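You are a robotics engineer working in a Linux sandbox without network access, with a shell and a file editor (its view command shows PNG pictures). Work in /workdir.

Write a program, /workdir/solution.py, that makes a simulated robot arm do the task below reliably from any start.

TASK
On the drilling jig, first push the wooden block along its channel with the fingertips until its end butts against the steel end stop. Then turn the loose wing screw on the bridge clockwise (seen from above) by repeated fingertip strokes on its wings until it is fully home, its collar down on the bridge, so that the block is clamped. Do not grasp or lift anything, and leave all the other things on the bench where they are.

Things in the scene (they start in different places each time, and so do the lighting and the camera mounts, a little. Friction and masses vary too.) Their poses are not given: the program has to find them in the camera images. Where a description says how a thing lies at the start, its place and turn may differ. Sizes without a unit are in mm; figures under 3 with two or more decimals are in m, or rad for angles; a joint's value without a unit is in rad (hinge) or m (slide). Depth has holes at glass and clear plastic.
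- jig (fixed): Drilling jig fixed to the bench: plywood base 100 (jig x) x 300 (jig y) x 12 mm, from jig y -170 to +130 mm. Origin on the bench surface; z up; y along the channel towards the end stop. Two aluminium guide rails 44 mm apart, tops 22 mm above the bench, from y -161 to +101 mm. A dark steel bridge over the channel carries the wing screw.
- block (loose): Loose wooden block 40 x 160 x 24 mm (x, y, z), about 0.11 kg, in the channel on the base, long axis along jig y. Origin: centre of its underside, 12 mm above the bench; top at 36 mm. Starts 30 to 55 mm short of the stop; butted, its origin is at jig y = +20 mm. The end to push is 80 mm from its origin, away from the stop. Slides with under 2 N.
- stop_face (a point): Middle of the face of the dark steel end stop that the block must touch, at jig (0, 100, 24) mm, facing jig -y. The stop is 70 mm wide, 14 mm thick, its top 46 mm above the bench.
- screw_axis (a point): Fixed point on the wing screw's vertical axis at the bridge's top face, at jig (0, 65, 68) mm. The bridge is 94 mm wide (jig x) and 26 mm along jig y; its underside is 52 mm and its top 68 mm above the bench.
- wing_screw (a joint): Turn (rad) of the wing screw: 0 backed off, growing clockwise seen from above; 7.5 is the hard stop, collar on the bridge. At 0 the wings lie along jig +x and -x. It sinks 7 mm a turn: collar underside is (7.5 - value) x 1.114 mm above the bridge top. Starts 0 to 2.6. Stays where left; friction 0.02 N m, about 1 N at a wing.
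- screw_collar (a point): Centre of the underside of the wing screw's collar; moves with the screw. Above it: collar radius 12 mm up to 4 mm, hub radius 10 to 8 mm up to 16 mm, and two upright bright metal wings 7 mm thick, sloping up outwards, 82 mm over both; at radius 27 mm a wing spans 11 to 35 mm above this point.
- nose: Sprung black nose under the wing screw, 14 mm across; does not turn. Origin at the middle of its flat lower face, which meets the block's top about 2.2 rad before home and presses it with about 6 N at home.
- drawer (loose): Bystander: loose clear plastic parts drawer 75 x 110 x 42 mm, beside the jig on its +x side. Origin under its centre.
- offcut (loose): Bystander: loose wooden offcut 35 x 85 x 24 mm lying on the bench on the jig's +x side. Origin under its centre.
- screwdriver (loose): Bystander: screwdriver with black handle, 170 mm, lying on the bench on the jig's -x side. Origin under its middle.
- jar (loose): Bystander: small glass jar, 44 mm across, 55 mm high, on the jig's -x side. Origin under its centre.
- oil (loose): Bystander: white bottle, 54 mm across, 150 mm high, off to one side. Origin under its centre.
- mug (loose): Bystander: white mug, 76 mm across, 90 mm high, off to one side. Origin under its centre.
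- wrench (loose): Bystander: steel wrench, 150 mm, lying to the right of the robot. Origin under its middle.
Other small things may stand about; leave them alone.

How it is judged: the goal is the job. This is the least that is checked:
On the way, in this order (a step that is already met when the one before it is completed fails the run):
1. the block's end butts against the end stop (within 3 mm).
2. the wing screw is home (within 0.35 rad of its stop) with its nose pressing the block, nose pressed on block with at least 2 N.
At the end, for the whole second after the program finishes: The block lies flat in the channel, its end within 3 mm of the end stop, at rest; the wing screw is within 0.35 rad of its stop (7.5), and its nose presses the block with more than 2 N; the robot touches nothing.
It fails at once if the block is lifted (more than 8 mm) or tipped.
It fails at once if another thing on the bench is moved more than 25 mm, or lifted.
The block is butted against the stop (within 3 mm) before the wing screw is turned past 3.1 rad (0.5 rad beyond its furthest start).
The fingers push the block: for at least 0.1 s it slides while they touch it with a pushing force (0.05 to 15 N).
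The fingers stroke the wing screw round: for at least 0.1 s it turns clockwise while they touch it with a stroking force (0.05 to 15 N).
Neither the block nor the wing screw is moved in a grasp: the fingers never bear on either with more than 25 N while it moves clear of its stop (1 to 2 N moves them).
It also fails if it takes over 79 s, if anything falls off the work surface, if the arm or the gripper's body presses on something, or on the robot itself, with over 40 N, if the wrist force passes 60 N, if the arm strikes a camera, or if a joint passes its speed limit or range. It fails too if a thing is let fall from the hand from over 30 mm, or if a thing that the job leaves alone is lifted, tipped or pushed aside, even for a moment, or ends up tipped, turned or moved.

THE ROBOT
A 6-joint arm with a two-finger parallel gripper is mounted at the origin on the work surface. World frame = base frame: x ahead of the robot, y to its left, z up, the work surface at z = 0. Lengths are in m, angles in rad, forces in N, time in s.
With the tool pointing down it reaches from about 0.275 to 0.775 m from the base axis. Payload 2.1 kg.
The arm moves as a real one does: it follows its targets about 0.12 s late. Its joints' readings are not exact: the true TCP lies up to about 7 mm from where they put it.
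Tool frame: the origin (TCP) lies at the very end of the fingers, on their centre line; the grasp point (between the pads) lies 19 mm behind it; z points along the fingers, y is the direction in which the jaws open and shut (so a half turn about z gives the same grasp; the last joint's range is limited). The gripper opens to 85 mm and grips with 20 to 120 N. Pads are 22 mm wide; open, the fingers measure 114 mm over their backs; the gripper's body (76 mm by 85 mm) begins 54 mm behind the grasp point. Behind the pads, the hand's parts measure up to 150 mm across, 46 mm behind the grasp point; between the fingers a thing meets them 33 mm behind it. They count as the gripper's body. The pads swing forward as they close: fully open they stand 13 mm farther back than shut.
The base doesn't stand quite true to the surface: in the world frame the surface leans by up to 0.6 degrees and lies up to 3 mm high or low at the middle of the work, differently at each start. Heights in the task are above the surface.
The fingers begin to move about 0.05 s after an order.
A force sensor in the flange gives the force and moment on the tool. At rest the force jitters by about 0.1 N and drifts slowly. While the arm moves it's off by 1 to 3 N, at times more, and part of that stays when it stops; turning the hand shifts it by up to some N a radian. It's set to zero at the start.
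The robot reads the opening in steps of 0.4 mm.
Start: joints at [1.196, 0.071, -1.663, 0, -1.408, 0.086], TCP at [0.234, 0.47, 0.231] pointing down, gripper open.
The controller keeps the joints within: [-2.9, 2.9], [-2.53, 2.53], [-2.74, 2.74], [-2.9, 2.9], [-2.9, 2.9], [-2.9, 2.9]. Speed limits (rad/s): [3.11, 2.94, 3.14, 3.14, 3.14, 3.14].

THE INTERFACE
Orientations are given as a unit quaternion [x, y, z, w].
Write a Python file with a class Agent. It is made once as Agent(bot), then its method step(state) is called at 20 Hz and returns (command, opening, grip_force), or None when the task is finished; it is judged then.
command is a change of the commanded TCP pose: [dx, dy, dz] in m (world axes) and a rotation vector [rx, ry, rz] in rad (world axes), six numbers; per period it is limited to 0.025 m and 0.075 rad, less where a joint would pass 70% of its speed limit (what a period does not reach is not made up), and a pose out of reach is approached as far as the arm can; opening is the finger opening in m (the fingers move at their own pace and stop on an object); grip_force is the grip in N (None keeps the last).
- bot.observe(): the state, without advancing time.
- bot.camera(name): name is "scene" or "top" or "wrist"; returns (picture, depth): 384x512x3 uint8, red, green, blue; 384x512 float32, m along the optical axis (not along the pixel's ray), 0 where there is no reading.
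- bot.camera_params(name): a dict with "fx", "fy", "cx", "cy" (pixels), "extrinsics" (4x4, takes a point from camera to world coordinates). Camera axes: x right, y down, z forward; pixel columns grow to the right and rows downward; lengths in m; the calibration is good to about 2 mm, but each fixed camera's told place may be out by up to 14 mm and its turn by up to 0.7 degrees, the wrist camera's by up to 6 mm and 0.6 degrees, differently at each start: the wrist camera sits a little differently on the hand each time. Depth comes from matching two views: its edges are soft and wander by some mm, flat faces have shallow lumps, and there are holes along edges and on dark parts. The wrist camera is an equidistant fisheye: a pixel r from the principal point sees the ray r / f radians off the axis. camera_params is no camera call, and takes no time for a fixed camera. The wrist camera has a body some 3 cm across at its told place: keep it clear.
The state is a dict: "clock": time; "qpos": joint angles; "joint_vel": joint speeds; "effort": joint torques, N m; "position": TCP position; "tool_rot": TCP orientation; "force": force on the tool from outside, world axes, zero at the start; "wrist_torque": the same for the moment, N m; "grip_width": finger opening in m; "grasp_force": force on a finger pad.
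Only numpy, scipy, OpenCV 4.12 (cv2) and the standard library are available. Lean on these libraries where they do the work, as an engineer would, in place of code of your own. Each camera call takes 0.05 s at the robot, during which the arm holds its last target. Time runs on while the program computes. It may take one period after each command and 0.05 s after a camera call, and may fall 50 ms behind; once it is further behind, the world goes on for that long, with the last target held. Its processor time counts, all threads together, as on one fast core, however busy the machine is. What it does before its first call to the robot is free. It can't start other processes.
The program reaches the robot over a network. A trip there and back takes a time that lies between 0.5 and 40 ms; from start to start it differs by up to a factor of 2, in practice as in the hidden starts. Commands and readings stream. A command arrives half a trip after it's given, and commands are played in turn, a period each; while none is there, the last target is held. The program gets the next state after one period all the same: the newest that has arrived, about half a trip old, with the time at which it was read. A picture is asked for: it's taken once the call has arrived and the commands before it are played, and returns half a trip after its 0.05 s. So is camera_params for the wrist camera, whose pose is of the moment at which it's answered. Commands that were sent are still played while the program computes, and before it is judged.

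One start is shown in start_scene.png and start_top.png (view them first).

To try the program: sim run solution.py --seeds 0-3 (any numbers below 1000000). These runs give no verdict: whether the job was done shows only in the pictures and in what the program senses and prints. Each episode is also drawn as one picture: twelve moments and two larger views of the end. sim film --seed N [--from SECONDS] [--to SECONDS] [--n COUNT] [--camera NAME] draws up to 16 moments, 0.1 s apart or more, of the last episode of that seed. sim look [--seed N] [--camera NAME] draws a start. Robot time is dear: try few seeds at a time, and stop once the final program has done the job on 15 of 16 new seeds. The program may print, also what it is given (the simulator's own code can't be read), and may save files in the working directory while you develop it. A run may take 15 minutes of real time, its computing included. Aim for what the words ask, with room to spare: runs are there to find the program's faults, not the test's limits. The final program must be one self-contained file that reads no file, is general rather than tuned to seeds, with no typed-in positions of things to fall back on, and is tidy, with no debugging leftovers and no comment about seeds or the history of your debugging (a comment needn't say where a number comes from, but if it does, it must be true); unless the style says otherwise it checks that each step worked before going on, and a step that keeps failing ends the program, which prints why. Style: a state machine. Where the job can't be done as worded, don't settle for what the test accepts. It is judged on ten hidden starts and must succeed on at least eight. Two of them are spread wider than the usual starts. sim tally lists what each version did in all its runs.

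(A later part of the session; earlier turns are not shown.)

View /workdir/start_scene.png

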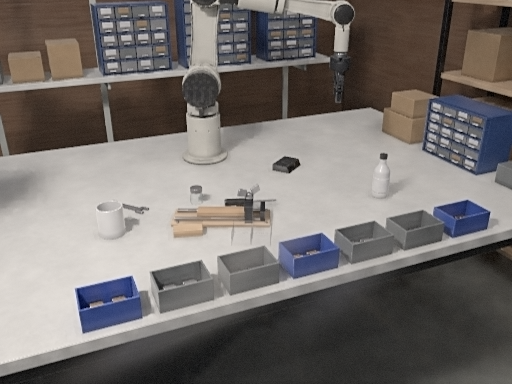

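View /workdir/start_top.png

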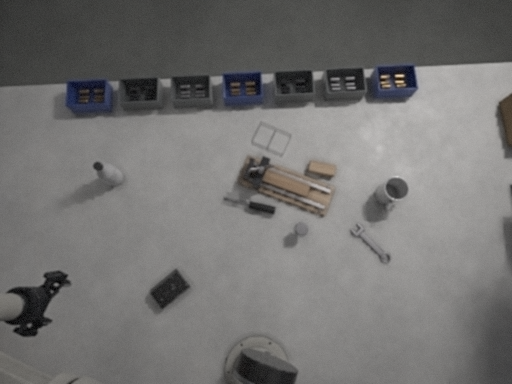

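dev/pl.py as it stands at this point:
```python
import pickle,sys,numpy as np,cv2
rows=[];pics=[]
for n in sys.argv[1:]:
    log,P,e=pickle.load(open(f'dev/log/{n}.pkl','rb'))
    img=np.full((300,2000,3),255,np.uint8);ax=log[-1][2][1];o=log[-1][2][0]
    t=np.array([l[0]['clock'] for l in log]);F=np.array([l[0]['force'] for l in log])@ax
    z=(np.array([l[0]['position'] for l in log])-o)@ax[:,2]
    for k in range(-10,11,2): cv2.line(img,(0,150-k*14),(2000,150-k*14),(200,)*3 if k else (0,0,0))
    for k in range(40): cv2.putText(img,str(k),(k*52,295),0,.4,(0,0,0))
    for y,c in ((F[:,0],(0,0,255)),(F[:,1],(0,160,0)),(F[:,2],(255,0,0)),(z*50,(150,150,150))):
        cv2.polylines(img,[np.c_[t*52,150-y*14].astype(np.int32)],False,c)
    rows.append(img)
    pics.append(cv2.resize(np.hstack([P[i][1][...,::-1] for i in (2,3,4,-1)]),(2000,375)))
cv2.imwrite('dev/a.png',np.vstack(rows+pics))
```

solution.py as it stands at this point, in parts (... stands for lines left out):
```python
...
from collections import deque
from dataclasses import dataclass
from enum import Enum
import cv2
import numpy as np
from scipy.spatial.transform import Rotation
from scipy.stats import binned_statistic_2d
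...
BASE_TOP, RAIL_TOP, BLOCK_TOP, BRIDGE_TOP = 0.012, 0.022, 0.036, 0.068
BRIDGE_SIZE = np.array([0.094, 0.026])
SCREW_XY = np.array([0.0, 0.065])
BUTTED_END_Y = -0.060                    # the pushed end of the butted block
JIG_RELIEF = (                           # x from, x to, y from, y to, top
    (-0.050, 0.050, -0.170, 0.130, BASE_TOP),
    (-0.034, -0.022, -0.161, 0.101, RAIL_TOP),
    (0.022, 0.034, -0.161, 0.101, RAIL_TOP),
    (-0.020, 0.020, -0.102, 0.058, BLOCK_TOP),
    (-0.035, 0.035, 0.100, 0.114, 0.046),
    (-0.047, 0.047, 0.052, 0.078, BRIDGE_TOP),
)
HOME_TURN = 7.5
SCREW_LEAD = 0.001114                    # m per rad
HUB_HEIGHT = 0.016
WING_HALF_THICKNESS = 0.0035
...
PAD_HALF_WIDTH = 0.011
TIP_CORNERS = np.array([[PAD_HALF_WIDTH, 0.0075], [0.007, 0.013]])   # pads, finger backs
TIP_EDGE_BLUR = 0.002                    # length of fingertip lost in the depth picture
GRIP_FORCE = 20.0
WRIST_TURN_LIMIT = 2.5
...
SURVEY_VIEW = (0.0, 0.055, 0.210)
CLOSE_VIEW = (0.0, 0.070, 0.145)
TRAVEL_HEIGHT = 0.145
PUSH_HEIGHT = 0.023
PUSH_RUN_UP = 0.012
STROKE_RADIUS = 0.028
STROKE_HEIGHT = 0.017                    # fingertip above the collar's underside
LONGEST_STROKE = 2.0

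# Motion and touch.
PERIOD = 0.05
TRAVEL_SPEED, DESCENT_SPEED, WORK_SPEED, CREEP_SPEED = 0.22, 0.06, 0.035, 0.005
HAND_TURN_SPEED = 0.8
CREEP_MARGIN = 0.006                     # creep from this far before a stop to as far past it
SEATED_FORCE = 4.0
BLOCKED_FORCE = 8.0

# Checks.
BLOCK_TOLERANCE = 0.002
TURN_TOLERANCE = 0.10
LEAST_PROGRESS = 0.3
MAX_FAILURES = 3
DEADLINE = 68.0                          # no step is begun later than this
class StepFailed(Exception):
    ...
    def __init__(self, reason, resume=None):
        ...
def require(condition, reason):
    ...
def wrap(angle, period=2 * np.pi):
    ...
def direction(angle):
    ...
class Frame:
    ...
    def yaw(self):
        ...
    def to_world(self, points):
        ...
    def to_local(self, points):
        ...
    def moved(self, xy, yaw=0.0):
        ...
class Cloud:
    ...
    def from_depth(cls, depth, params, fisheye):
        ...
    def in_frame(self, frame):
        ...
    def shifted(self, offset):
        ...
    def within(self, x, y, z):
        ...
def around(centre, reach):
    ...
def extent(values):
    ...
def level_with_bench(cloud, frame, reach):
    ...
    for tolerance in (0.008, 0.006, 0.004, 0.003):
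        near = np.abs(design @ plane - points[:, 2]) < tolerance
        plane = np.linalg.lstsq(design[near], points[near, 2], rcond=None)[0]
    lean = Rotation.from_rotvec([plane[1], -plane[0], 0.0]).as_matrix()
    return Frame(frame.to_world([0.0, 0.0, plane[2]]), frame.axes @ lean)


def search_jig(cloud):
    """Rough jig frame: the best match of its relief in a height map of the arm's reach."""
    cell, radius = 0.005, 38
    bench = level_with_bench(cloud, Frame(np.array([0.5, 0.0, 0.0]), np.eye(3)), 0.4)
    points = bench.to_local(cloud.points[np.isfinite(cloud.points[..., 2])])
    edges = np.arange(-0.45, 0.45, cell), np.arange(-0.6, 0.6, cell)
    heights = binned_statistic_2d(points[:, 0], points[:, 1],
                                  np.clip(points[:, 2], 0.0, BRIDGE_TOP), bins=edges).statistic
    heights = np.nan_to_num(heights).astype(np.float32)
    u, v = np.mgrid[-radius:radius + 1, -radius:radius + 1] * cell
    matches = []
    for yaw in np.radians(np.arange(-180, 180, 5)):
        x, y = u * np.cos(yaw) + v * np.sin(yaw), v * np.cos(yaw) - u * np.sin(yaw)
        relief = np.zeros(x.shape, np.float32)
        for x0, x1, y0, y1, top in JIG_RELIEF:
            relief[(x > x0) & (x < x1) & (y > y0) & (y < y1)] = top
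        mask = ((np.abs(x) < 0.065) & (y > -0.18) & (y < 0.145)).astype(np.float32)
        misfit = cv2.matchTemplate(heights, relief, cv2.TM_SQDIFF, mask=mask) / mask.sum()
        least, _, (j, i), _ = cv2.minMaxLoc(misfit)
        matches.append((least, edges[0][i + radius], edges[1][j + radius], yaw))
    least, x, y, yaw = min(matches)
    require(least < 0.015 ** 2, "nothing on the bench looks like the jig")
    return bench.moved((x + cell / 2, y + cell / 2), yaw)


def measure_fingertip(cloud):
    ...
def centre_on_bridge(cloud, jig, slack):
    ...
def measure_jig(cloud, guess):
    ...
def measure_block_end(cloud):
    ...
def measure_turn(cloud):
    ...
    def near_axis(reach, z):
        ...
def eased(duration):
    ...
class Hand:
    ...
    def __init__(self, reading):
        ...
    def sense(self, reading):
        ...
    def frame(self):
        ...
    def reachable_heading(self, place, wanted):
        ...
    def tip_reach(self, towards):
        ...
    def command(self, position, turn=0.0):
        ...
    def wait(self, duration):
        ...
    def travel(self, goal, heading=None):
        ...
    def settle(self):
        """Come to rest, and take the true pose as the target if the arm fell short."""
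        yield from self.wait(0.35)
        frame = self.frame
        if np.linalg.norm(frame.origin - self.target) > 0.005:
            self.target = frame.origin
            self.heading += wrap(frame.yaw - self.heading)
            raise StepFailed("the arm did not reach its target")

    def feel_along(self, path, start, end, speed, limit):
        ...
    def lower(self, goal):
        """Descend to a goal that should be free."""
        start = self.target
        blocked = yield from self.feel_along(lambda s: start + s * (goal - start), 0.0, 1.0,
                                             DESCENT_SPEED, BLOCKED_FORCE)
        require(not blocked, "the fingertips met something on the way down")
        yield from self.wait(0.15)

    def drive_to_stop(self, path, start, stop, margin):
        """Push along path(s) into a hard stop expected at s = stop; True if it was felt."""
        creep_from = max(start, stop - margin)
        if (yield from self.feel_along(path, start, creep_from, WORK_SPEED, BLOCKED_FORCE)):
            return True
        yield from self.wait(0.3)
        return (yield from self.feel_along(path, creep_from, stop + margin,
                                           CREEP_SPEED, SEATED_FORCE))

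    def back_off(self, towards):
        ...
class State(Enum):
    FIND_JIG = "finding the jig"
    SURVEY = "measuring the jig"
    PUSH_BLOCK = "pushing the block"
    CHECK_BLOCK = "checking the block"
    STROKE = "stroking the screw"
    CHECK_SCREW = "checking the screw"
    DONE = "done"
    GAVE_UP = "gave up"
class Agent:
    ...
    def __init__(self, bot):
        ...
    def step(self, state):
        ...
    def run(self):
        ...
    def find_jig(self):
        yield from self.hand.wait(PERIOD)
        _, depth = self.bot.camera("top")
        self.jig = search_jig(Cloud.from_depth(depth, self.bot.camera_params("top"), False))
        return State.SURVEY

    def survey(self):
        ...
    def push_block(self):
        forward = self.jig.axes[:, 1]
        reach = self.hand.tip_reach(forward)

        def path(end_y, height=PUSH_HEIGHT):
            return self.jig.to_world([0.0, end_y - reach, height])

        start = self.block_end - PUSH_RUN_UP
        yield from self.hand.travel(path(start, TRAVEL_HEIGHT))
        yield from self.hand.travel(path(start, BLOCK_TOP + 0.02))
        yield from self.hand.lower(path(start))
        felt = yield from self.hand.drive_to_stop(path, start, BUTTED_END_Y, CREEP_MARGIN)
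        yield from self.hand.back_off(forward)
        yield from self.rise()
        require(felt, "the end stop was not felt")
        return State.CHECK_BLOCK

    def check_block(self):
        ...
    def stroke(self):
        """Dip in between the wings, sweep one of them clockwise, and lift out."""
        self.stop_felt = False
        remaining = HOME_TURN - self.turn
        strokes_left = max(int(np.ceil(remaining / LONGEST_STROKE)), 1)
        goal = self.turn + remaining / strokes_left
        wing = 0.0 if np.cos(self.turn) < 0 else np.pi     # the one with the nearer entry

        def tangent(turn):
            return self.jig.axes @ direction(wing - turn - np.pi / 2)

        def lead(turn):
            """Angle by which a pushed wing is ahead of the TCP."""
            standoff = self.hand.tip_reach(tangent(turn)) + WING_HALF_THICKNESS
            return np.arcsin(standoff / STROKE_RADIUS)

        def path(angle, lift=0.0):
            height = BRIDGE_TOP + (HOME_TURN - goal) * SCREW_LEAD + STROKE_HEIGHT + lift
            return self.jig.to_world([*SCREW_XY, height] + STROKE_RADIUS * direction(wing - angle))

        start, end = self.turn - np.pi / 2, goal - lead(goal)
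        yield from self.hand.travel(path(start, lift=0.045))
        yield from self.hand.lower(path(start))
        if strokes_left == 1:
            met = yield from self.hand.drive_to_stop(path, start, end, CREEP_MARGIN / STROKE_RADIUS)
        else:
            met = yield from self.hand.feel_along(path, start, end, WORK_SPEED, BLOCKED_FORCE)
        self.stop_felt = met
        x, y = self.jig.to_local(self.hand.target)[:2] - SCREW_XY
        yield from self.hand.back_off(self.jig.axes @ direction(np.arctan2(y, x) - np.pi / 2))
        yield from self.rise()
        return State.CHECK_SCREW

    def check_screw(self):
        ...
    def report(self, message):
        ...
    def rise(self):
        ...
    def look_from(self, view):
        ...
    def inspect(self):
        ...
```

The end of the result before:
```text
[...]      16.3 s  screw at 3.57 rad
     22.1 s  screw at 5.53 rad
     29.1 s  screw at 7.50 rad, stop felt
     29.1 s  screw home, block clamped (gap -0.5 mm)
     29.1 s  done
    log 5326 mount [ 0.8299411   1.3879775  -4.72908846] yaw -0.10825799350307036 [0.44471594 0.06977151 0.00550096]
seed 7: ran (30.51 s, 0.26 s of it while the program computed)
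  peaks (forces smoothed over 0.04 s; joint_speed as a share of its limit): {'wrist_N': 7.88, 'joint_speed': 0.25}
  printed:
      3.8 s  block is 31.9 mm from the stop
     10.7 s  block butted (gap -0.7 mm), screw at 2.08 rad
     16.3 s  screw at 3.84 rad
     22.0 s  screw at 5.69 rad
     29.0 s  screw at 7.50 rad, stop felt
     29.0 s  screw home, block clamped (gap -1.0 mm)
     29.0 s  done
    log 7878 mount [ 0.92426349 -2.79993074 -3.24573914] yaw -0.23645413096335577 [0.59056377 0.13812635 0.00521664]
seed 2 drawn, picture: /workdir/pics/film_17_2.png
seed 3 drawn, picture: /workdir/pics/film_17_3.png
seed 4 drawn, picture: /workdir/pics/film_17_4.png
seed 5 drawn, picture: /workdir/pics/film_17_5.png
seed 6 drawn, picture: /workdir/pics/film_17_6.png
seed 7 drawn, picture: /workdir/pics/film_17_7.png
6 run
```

```bash
cd /workdir; cat > dev/t3.py <<'E'
import pickle,sys,glob
sys.path.insert(0,'.')
import solution as S
from solution import *
np.set_printoptions(precision=2,suppress=True,linewidth=200)
src=open('solution.py').read().replace('    require(least <','    print("  score",least**.5, min(m[0] for m in matches if abs(wrap(m[3]-yaw))>.6)**.5)\n    require(least <');G={};exec(src,G)
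rng=np.random.default_rng(0)
for f in sorted(glob.glob('dev/log/*.pkl')):
    log,P,e=pickle.load(open(f,'rb'));Jf=Frame(*log[-1][2]);print(f)
    J=G['search_jig'](Cloud.from_depth(P[0][2],P[0][5],False))
    print('  coarse err',(Jf.to_local(J.to_world([0,.065,0]))-[0,.065,0])*1000,round(J.yaw-Jf.yaw,3))
    def cl(p,holes=False):
        d=p[2].copy()
        if holes:
            n=cv2.GaussianBlur(rng.normal(size=d.shape),(0,0),2);d[(p[1].mean(-1)<75)&(n>np.percentile(n,60))]=0
        return Cloud.from_depth(d,p[5],True).shifted(-Hand(p[3]).frame.axes@e)
    ok=0;err=[]
    for k in range(10):
        try:
            j=measure_jig(cl(P[1],k%2),Jf.moved(rng.uniform(-.03,.03,2),rng.uniform(-.09,.09)));ok+=1
            err.append(np.r_[(Jf.to_local(j.to_world([0,.065,0]))-[0,.065,0])*1000,(j.yaw-Jf.yaw)*100])
        except StepFailed as x: print('  ',k,x)
    print('  survey',ok,np.abs(err).max(0))
    for holes in (0,1):
      out=[]
      for p in P[3:]:
        c=cl(p,holes)
        try:
          j=centre_on_bridge(c,level_with_bench(c,Jf,.2),.008);l=c.in_frame(j)
          hub=l.within(around(0,.004),around(.065,.004),(.079,.097));br=l.within(around(0,.04),around(.065,.04),around(.068,.004))
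          t=measure_turn(l);out.append([t,7.5-(np.median(hub[:,2])-np.median(br[:,2])-.016)/SCREW_LEAD-t,len(hub),len(br),(-.06-measure_block_end(l))*1000])
        except StepFailed as x: print('  ',holes,x)
      out=np.array(out);print('  holes',holes,'height err',out[:,1],'hub',out[:,2].min(),'br',out[:,3].min(),'gap',out[:,4])
    pos=np.array([Frame(*l[2]).to_local(l[0]['position']) for l in log if l[2]])
    print('  push end (mm, -60 nominal)',pos[pos[:,2]<.03,1].max()*1000+11)
E
python3 dev/t3.py; python3 dev/pl.py 3343 6013 8830 5326
```

View /workdir/dev/a.png

```text
dev/log/0396.pkl
  score 0.009296165606913032 0.017708302154086985
  coarse err [ -3.53  19.25 -12.4 ] 0.03
  survey 10 [0.79 0.52 0.33 0.13]
  holes 0 height err [-0.24 -0.14 -0.22 -0.05 -0.02] hub 166.0 br 1778.0 gap [-0.54 -0.36  0.93  0.39  0.4 ]
  holes 1 height err [-0.2  -0.15 -0.2  -0.12 -0.05] hub 162.0 br 1023.0 gap [-0.46 -0.23  0.84  0.4   0.34]
  push end (mm, -60 nominal) -60.67950402596813
dev/log/1309.pkl
  score 0.009409726975227118 0.017571086103394754
  coarse err [-3.41 -2.64  2.92] 0.01
  survey 10 [0.92 0.4  0.18 0.47]
  holes 0 height err [-0.06  0.13 -0.05  0.06] hub 169.0 br 2491.0 gap [-0.67 -0.98 -0.13 -0.45]
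  holes 1 height err [-0.01  0.17 -0.02  0.04] hub 145.0 br 1298.0 gap [-1.08 -0.77 -0.   -0.4 ]
  push end (mm, -60 nominal) -60.44870463381585
dev/log/1357.pkl
  score 0.009700381743164115 0.01754613372585314
  coarse err [-1.45  1.69  1.38] -0.007
  survey 10 [0.85 0.4  0.22 0.86]
  holes 0 height err [-0.21 -0.16  0.09  0.02 -0.05] hub 167.0 br 1744.0 gap [-0.61 -0.53 -0.7  -1.18 -1.06]
  holes 1 height err [-0.21 -0.19  0.09 -0.   -0.09] hub 162.0 br 919.0 gap [-0.52 -0.47 -0.64 -1.27 -1.02]
  push end (mm, -60 nominal) -59.88287921777433
dev/log/3343.pkl
  score 0.010238383456037118 0.017434823356041653
  coarse err [-0.96  5.89 11.01] 0.025
  survey 10 [1.99 0.32 0.08 0.14]
  holes 0 height err [-0.14 -0.03  0.13  0.1  -0.03] hub 161.0 br 1935.0 gap [-0.16  0.38  0.05  0.21  0.6 ]
  holes 1 height err [-0.13 -0.01  0.22  0.07 -0.03] hub 106.0 br 800.0 gap [ 0.18  0.83 -0.31 -0.24  0.07]
  push end (mm, -60 nominal) -61.00697458039943
dev/log/5326.pkl
  score 0.009829055526761086 0.017785302625575754
  coarse err [-8.29 -3.06 -2.6 ] 0.021
  survey 10 [1.57 0.53 0.22 0.01]
  holes 0 height err [-0.06 -0.04 -0.17 -0.07] hub 172.0 br 2237.0 gap [-0.31 -0.5  -0.66 -0.49]
  holes 1 height err [-0.08 -0.01 -0.15 -0.07] hub 169.0 br 1362.0 gap [-0.44 -0.72 -0.77 -0.32]
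  push end (mm, -60 nominal) -60.59338798767928
dev/log/6013.pkl
  score 0.008260600314318321 0.016623595462140088
  coarse err [-13.44   2.15 -14.21] 0.022
  survey 10 [2.17 0.31 0.07 0.74]
  holes 0 height err [-0.19 -0.09 -0.25  0.12] hub 166.0 br 2522.0 gap [ 0.2  -0.22 -0.17 -0.34]
  holes 1 height err [-0.21 -0.11 -0.25  0.14] hub 149.0 br 1119.0 gap [ 0.33 -0.24  0.08 -0.41]
  push end (mm, -60 nominal) -60.35336065635053
dev/log/7878.pkl
  score 0.009938423399208137 0.01726229291772651
  coarse err [-7.21  2.34  0.86] -0.025
  survey 10 [0.89 0.6  0.29 1.29]
  holes 0 height err [-0.01 -0.   -0.04  0.08] hub 160.0 br 2720.0 gap [-0.7  -2.12 -1.7  -1.04]
  holes 1 height err [ 0.03  0.02 -0.01  0.1 ] hub 150.0 br 1478.0 gap [-0.65 -2.   -1.88 -0.87]
  push end (mm, -60 nominal) -59.45925602232559
dev/log/8830.pkl
  score 0.009312000292453514 0.01696362290286926
  coarse err [-6.79 -1.64 -9.21] 0.023
  survey 10 [0.39 0.39 0.2  0.65]
  holes 0 height err [ 0.03 -0.17 -0.2  -0.19 -0.11] hub 142.0 br 1530.0 gap [ 0.32 -0.4  -0.3  -0.11 -0.31]
  holes 1 height err [ 0.07 -0.21 -0.22 -0.16 -0.09] hub 142.0 br 683.0 gap [-0.19 -0.26 -0.38 -0.11 -0.32]
  push end (mm, -60 nominal) -61.025556558247246
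```

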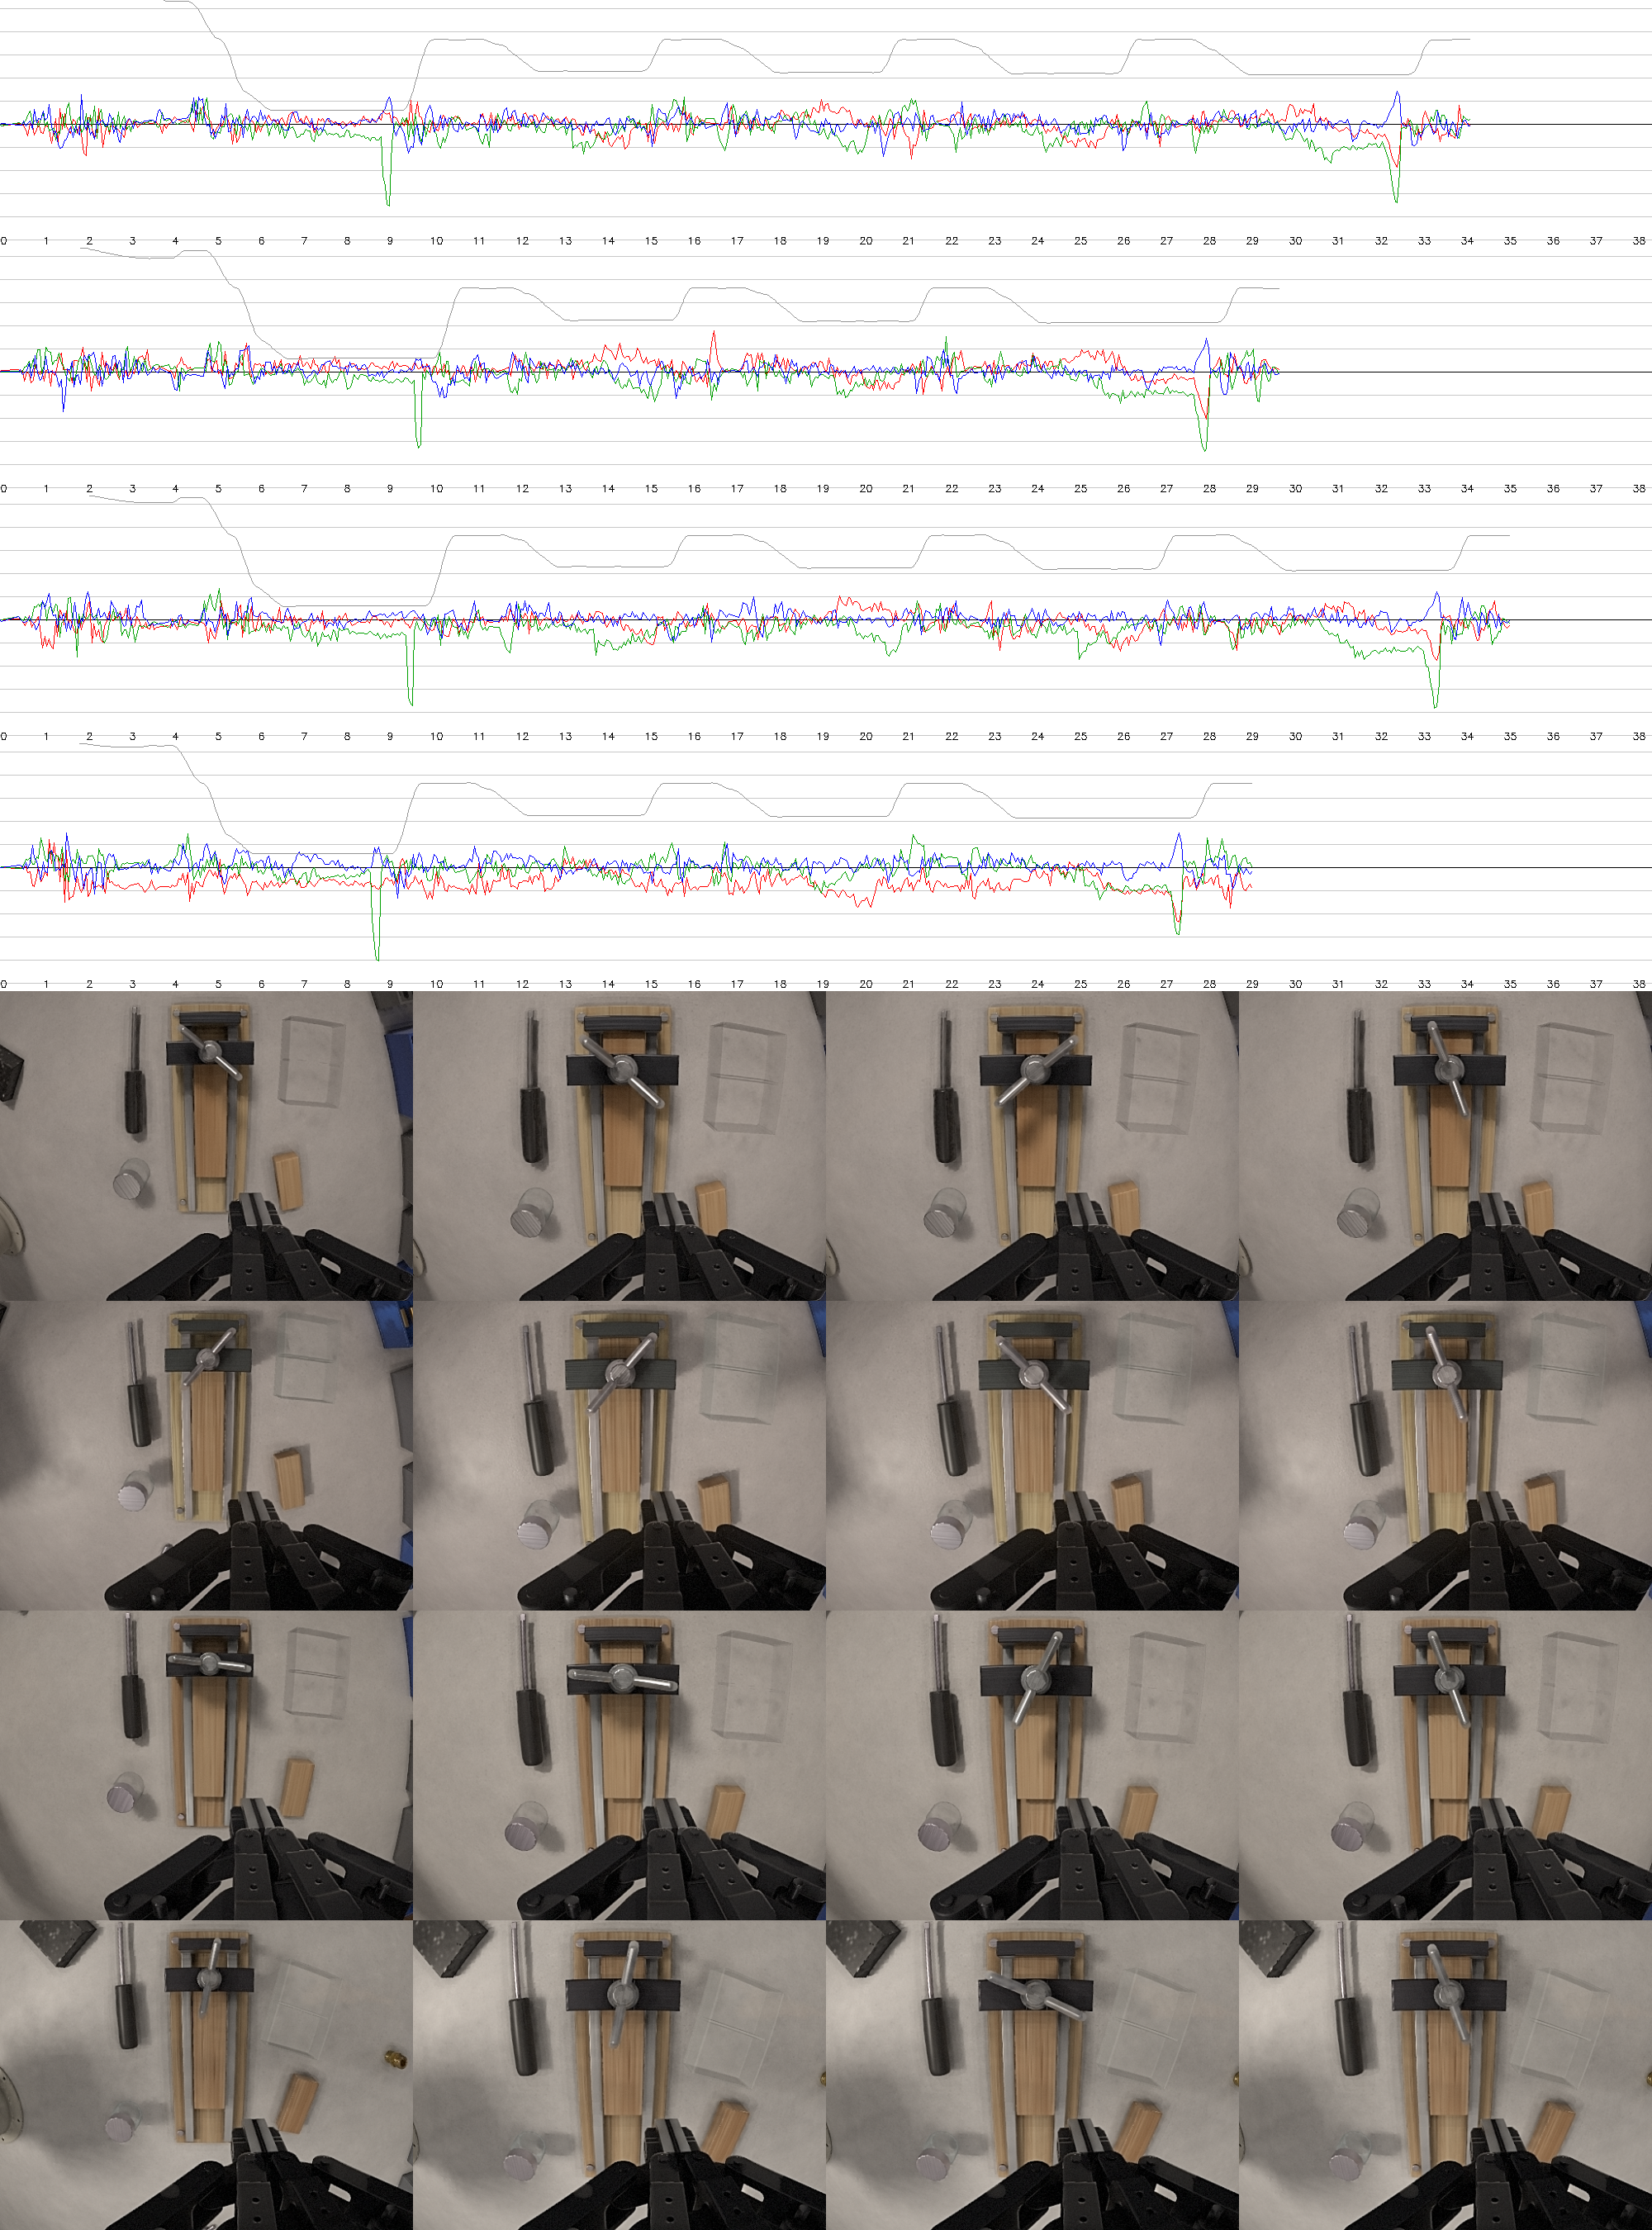

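```bash
cd /workdir; python3 - <<'E'
s=open('solution.py').read()
def rep(a,b):
    global s
    assert s.count(a)==1,a
    s=s.replace(a,b)
rep("TRAVEL_SPEED, DESCENT_SPEED, WORK_SPEED, CREEP_SPEED = 0.22, 0.06, 0.035, 0.005","TRAVEL_SPEED, WORK_SPEED, CREEP_SPEED = 0.22, 0.035, 0.005")
rep("""DESCENT_SPEED, BLOCKED_FORCE)
        require(not blocked, "the fingertips met something on the way down")
""","""WORK_SPEED, BLOCKED_FORCE)
        if blocked:
            yield from self.back_off(DOWN)
            raise StepFailed("the fingertips met something on the way down")
""")
rep("PERIOD = 0.05\n","PERIOD = 0.05\nDOWN = np.array([0.0, 0.0, -1.0])\n")
rep("path(start, BLOCK_TOP + 0.02)","path(start, BLOCK_TOP + 0.012)")
rep("path(start, lift=0.045)","path(start, lift=STROKE_LIFT)")
rep("LONGEST_STROKE = 2.0","STROKE_LIFT = 0.042                      # raises the fingertip from there clear of the wings\nLONGEST_STROKE = 2.0")
rep("""            met = yield from self.hand.drive_to_stop(path, start, end, CREEP_MARGIN / STROKE_RADIUS)
        else:
            met = yield from self.hand.feel_along(path, start, end, WORK_SPEED, BLOCKED_FORCE)
        self.stop_felt = met
""","""            sweep = self.hand.drive_to_stop(path, start, end, CREEP_MARGIN / STROKE_RADIUS)
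        else:
            sweep = self.hand.feel_along(path, start, end, WORK_SPEED, BLOCKED_FORCE)
        self.stop_felt = yield from sweep
""")
rep("take the true pose as the target","take the measured pose as the target")
rep("(-0.020, 0.020, -0.102, 0.058, BLOCK_TOP),","(-0.020, 0.020, -0.102, 0.058, BLOCK_TOP),   # midway in its range of starts")
open('solution.py','w').write(s)
E
sim run solution.py --seeds 100-107 | grep -v 'screw at [0-9.]* rad$' 
```

```text
seed 100: ran (32.2 s, 0.23 s of it while the program computed)
  peaks (forces smoothed over 0.04 s; joint_speed as a share of its limit): {'wrist_N': 6.87, 'joint_speed': 0.25}
  printed:
      4.2 s  block is 39.2 mm from the stop
     30.8 s  screw at 7.49 rad, stop felt
     30.8 s  screw home, block clamped (gap -0.4 mm)
     30.8 s  done
seed 101: ran (31.8 s, 0.28 s of it while the program computed)
  peaks (forces smoothed over 0.04 s; joint_speed as a share of its limit): {'wrist_N': 7.41, 'joint_speed': 0.34}
  printed:
      4.2 s  block is 31.1 mm from the stop
     30.4 s  screw at 7.50 rad, stop felt
     30.4 s  screw home, block clamped (gap -0.6 mm)
     30.4 s  done
seed 102: ran (31.86 s, 0.23 s of it while the program computed)
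  peaks (forces smoothed over 0.04 s; joint_speed as a share of its limit): {'wrist_N': 7.51, 'joint_speed': 0.32}
  printed:
      4.4 s  block is 43.7 mm from the stop
     30.4 s  screw at 7.49 rad, stop felt
     30.4 s  screw home, block clamped (gap 0.1 mm)
     30.4 s  done
seed 103: ran (32.32 s, 0.23 s of it while the program computed)
  peaks (forces smoothed over 0.04 s; joint_speed as a share of its limit): {'wrist_N': 8.73, 'joint_speed': 0.41}
  printed:
      3.7 s  block is 51.2 mm from the stop
     30.9 s  screw at 7.49 rad, stop felt
     30.9 s  screw home, block clamped (gap -1.3 mm)
     30.9 s  done
seed 104: ran (32.5 s, 0.17 s of it while the program computed)
  peaks (forces smoothed over 0.04 s; joint_speed as a share of its limit): {'wrist_N': 7.49, 'joint_speed': 0.26}
  printed:
      4.2 s  block is 34.1 mm from the stop
     31.1 s  screw at 7.50 rad, stop felt
     31.1 s  screw home, block clamped (gap -1.2 mm)
     31.1 s  done
seed 105: ran (37.29 s, 0.2 s of it while the program computed)
  peaks (forces smoothed over 0.04 s; joint_speed as a share of its limit): {'wrist_N': 7.41, 'joint_speed': 0.3}
  printed:
      3.7 s  block is 48.5 mm from the stop
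     35.9 s  screw at 7.50 rad, stop felt
     35.9 s  screw home, block clamped (gap -0.6 mm)
     35.9 s  done
seed 106: ran (38.21 s, 0.21 s of it while the program computed)
  peaks (forces smoothed over 0.04 s; joint_speed as a share of its limit): {'wrist_N': 6.83, 'joint_speed': 0.28}
  printed:
      4.5 s  block is 51.6 mm from the stop
     36.8 s  screw at 7.50 rad, stop felt
     36.8 s  screw home, block clamped (gap -0.6 mm)
     36.8 s  done
seed 107: ran (39.19 s, 0.23 s of it while the program computed)
  peaks (forces smoothed over 0.04 s; joint_speed as a share of its limit): {'wrist_N': 7.77, 'joint_speed': 0.36}
  printed:
      4.4 s  block is 52.6 mm from the stop
     37.7 s  screw at 7.50 rad, stop felt
     37.7 s  screw home, block clamped (gap -0.6 mm)
     37.7 s  done
seed 100 drawn, picture: /workdir/pics/film_25_100.png
seed 101 drawn, picture: /workdir/pics/film_25_101.png
seed 102 drawn, picture: /workdir/pics/film_25_102.png
seed 103 drawn, picture: /workdir/pics/film_25_103.png
seed 104 drawn, picture: /workdir/pics/film_25_104.png
seed 105 drawn, picture: /workdir/pics/film_25_105.png
seed 106 drawn, picture: /workdir/pics/film_25_106.png
seed 107 drawn, picture: /workdir/pics/film_25_107.png
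8 run
```

```bash
cd /workdir; sim run solution.py --seeds 108-115 | grep -v 's  screw at [0-9.]* rad$' | grep -v drawn
python3 - <<'E'
import cv2,glob,numpy as np
ims=[cv2.imread(glob.glob(f'pics/film_*_{s}.png')[0]) for s in range(100,116)]
c=[cv2.resize(i[700:1040,120:540],None,fx=1.1,fy=1.1) for i in ims]
cv2.imwrite('dev/a.png',np.vstack([np.hstack(c[k:k+4]) for k in range(0,16,4)]))
E
sim film --seed 103 --from 6 --to 31 --n 16 --camera wrist; sim tally
```

View /workdir/dev/a.png

```text
seed 108: ran (38.64 s, 0.22 s of it while the program computed)
  peaks (forces smoothed over 0.04 s; joint_speed as a share of its limit): {'wrist_N': 8.02, 'joint_speed': 0.27}
  printed:
      4.7 s  block is 52.4 mm from the stop
     12.2 s  block butted (gap -0.9 mm), screw at 1.16 rad
     37.2 s  screw at 7.51 rad, stop felt
     37.2 s  screw home, block clamped (gap -1.0 mm)
     37.2 s  done
seed 109: ran (36.98 s, 0.23 s of it while the program computed)
  peaks (forces smoothed over 0.04 s; joint_speed as a share of its limit): {'wrist_N': 7.66, 'joint_speed': 0.3}
  printed:
      3.8 s  block is 48.7 mm from the stop
     11.1 s  block butted (gap -0.1 mm), screw at 1.42 rad
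     35.5 s  screw at 7.51 rad, stop felt
     35.5 s  screw home, block clamped (gap -1.0 mm)
     35.5 s  done
seed 110: ran (37.68 s, 0.22 s of it while the program computed)
  peaks (forces smoothed over 0.04 s; joint_speed as a share of its limit): {'wrist_N': 7.38, 'joint_speed': 0.32}
  printed:
      3.9 s  block is 35.3 mm from the stop
     10.6 s  block butted (gap 0.7 mm), screw at 0.26 rad
     36.2 s  screw at 7.51 rad, stop felt
     36.2 s  screw home, block clamped (gap 0.7 mm)
     36.2 s  done
seed 111: ran (38.94 s, 0.23 s of it while the program computed)
  peaks (forces smoothed over 0.04 s; joint_speed as a share of its limit): {'wrist_N': 6.74, 'joint_speed': 0.33}
  printed:
      4.8 s  block is 52.6 mm from the stop
     12.1 s  block butted (gap 0.1 mm), screw at 0.65 rad
     37.5 s  screw at 7.50 rad, stop felt
     37.5 s  screw home, block clamped (gap -0.1 mm)
     37.5 s  done
seed 112: ran (37.58 s, 0.22 s of it while the program computed)
  peaks (forces smoothed over 0.04 s; joint_speed as a share of its limit): {'wrist_N': 8.1, 'joint_speed': 0.24}
  printed:
      3.9 s  block is 43.0 mm from the stop
     10.9 s  block butted (gap 0.3 mm), screw at 0.80 rad
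     36.1 s  screw at 7.50 rad, stop felt
     36.1 s  screw home, block clamped (gap -0.5 mm)
     36.1 s  done
seed 113: ran (38.38 s, 0.22 s of it while the program computed)
  peaks (forces smoothed over 0.04 s; joint_speed as a share of its limit): {'wrist_N': 7.0, 'joint_speed': 0.35}
  printed:
      4.6 s  block is 29.2 mm from the stop
     11.5 s  block butted (gap -1.9 mm), screw at 0.13 rad
     36.9 s  screw at 7.50 rad, stop felt
     36.9 s  screw home, block clamped (gap -1.5 mm)
     36.9 s  done
seed 114: ran (32.05 s, 0.23 s of it while the program computed)
  peaks (forces smoothed over 0.04 s; joint_speed as a share of its limit): {'wrist_N': 7.75, 'joint_speed': 0.37}
  printed:
      4.2 s  block is 38.1 mm from the stop
     11.2 s  block butted (gap -0.8 mm), screw at 2.32 rad
     30.6 s  screw at 7.50 rad, stop felt
     30.6 s  screw home, block clamped (gap -0.5 mm)
     30.6 s  done
seed 115: ran (38.19 s, 0.23 s of it while the program computed)
  peaks (forces smoothed over 0.04 s; joint_speed as a share of its limit): {'wrist_N': 7.15, 'joint_speed': 0.35}
  printed:
      4.6 s  block is 49.7 mm from the stop
     11.8 s  block butted (gap -0.9 mm), screw at 0.56 rad
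     36.7 s  screw at 7.49 rad, stop felt
     36.7 s  screw home, block clamped (gap -0.9 mm)
     36.7 s  done
8 run
picture: /workdir/pics/part_0_103.png
version 1, dev/p0.py: 6 runs, on seeds 0-5; peak wrist force 0 N, highest fall 0 mm, largest shift of a thing to be left alone 0 mm
version 2, dev/p1.py: 3 runs, on seeds 0-2; peak wrist force 2 N, highest fall 0 mm, largest shift of a thing to be left alone 0 mm
version 3, dev/logged.py: 2 runs, on seeds 0-1; peak wrist force 8 N, highest fall 0 mm, largest shift of a thing to be left alone 0 mm
version 4, dev/logged.py: 6 runs, on seeds 2-7; peak wrist force 8 N, highest fall 0 mm, largest shift of a thing to be left alone 0 mm
version 5, solution.py as it stands: 16 runs, on seeds 100-115; peak wrist force 9 N, highest fall 0 mm, largest shift of a thing to be left alone 0 mm
```

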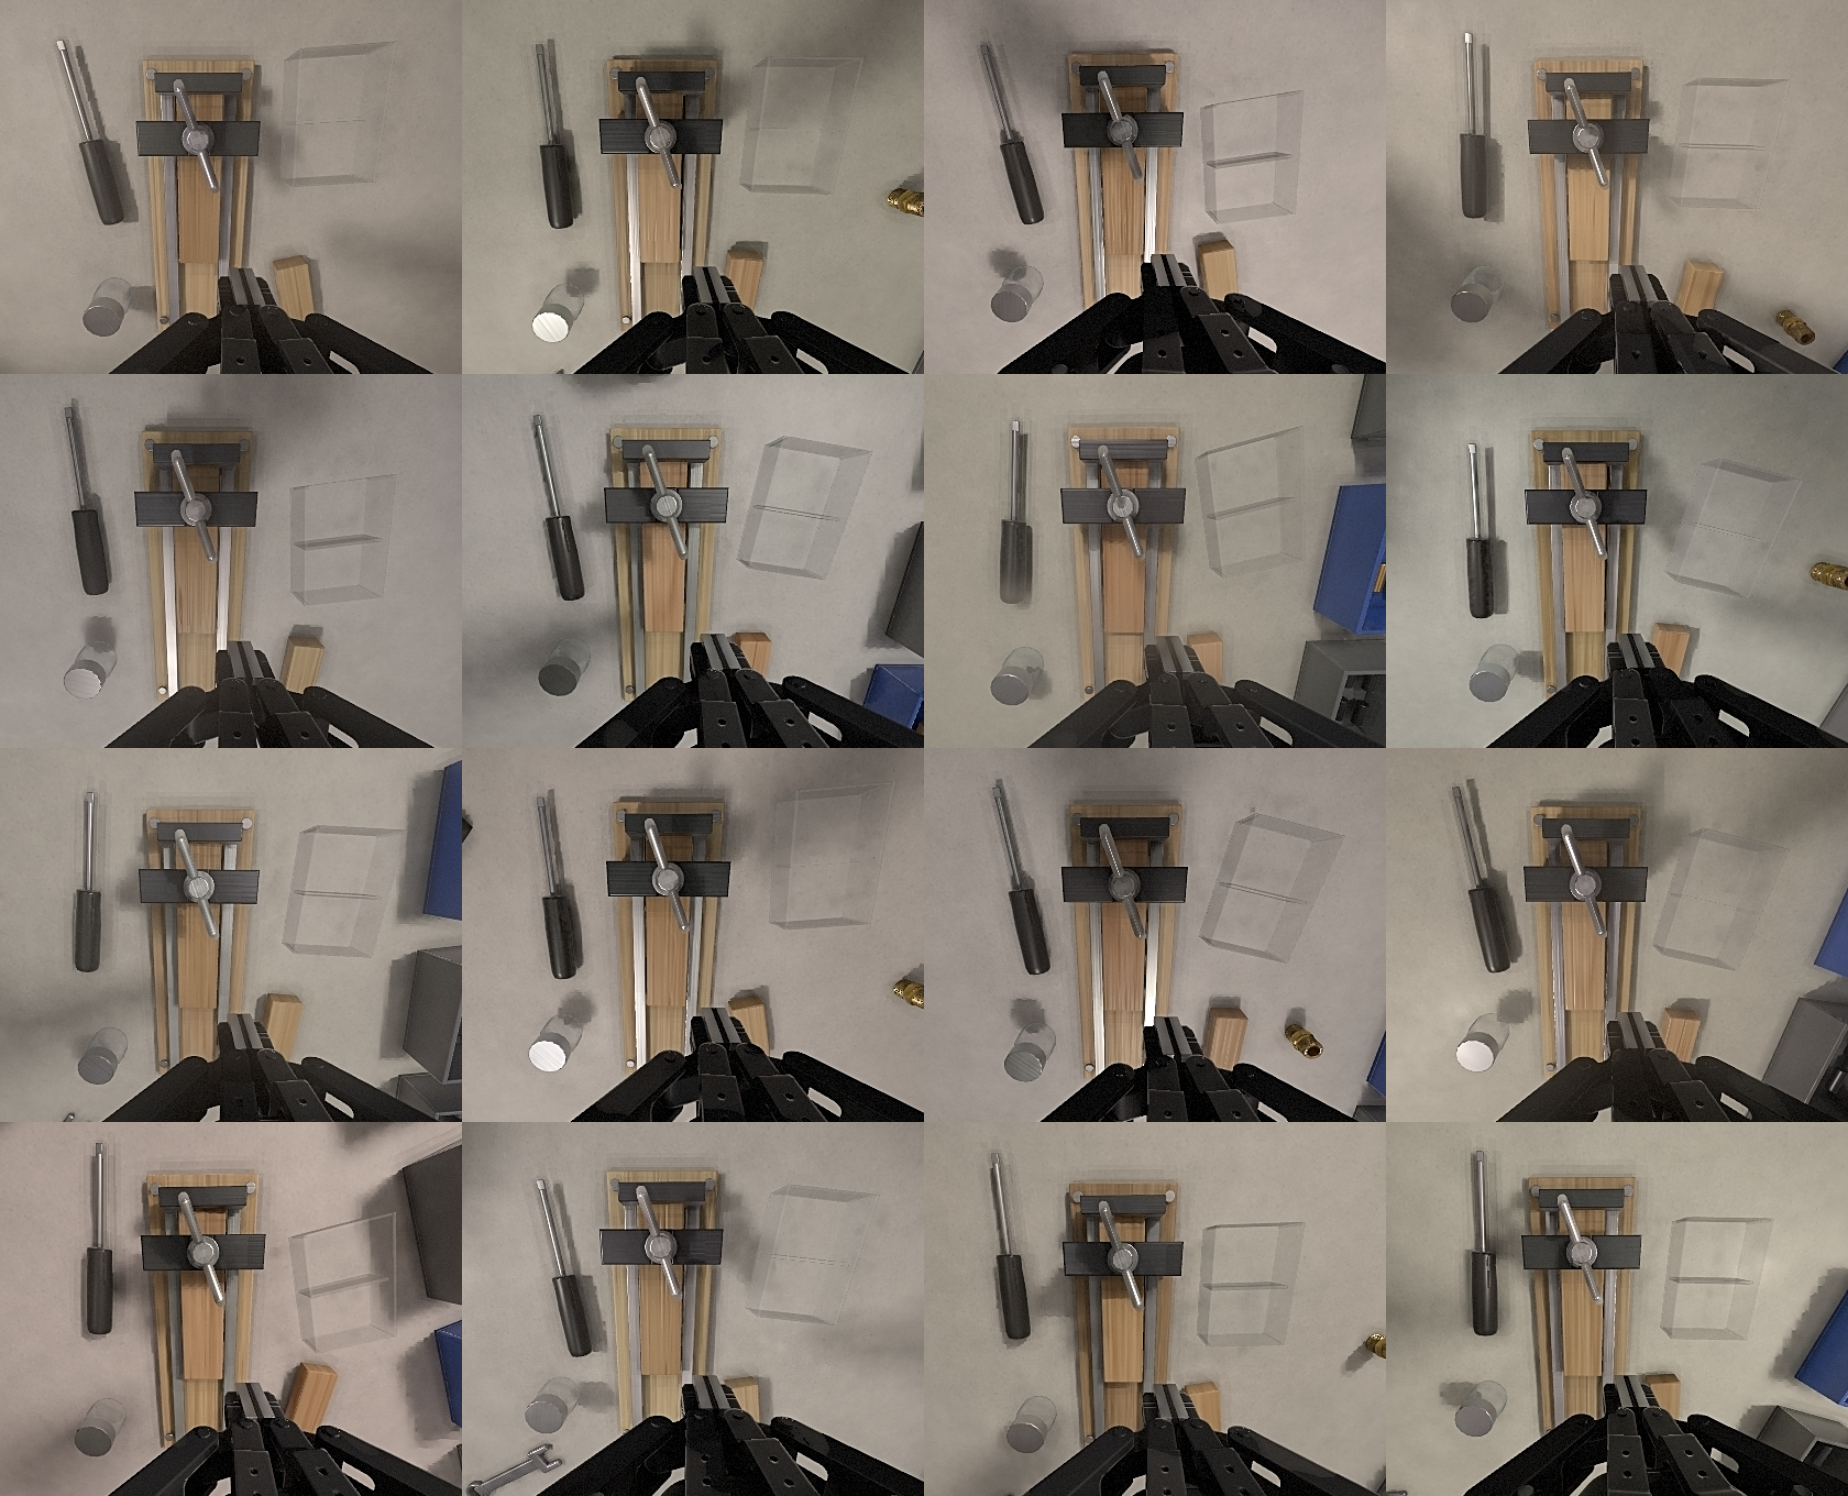

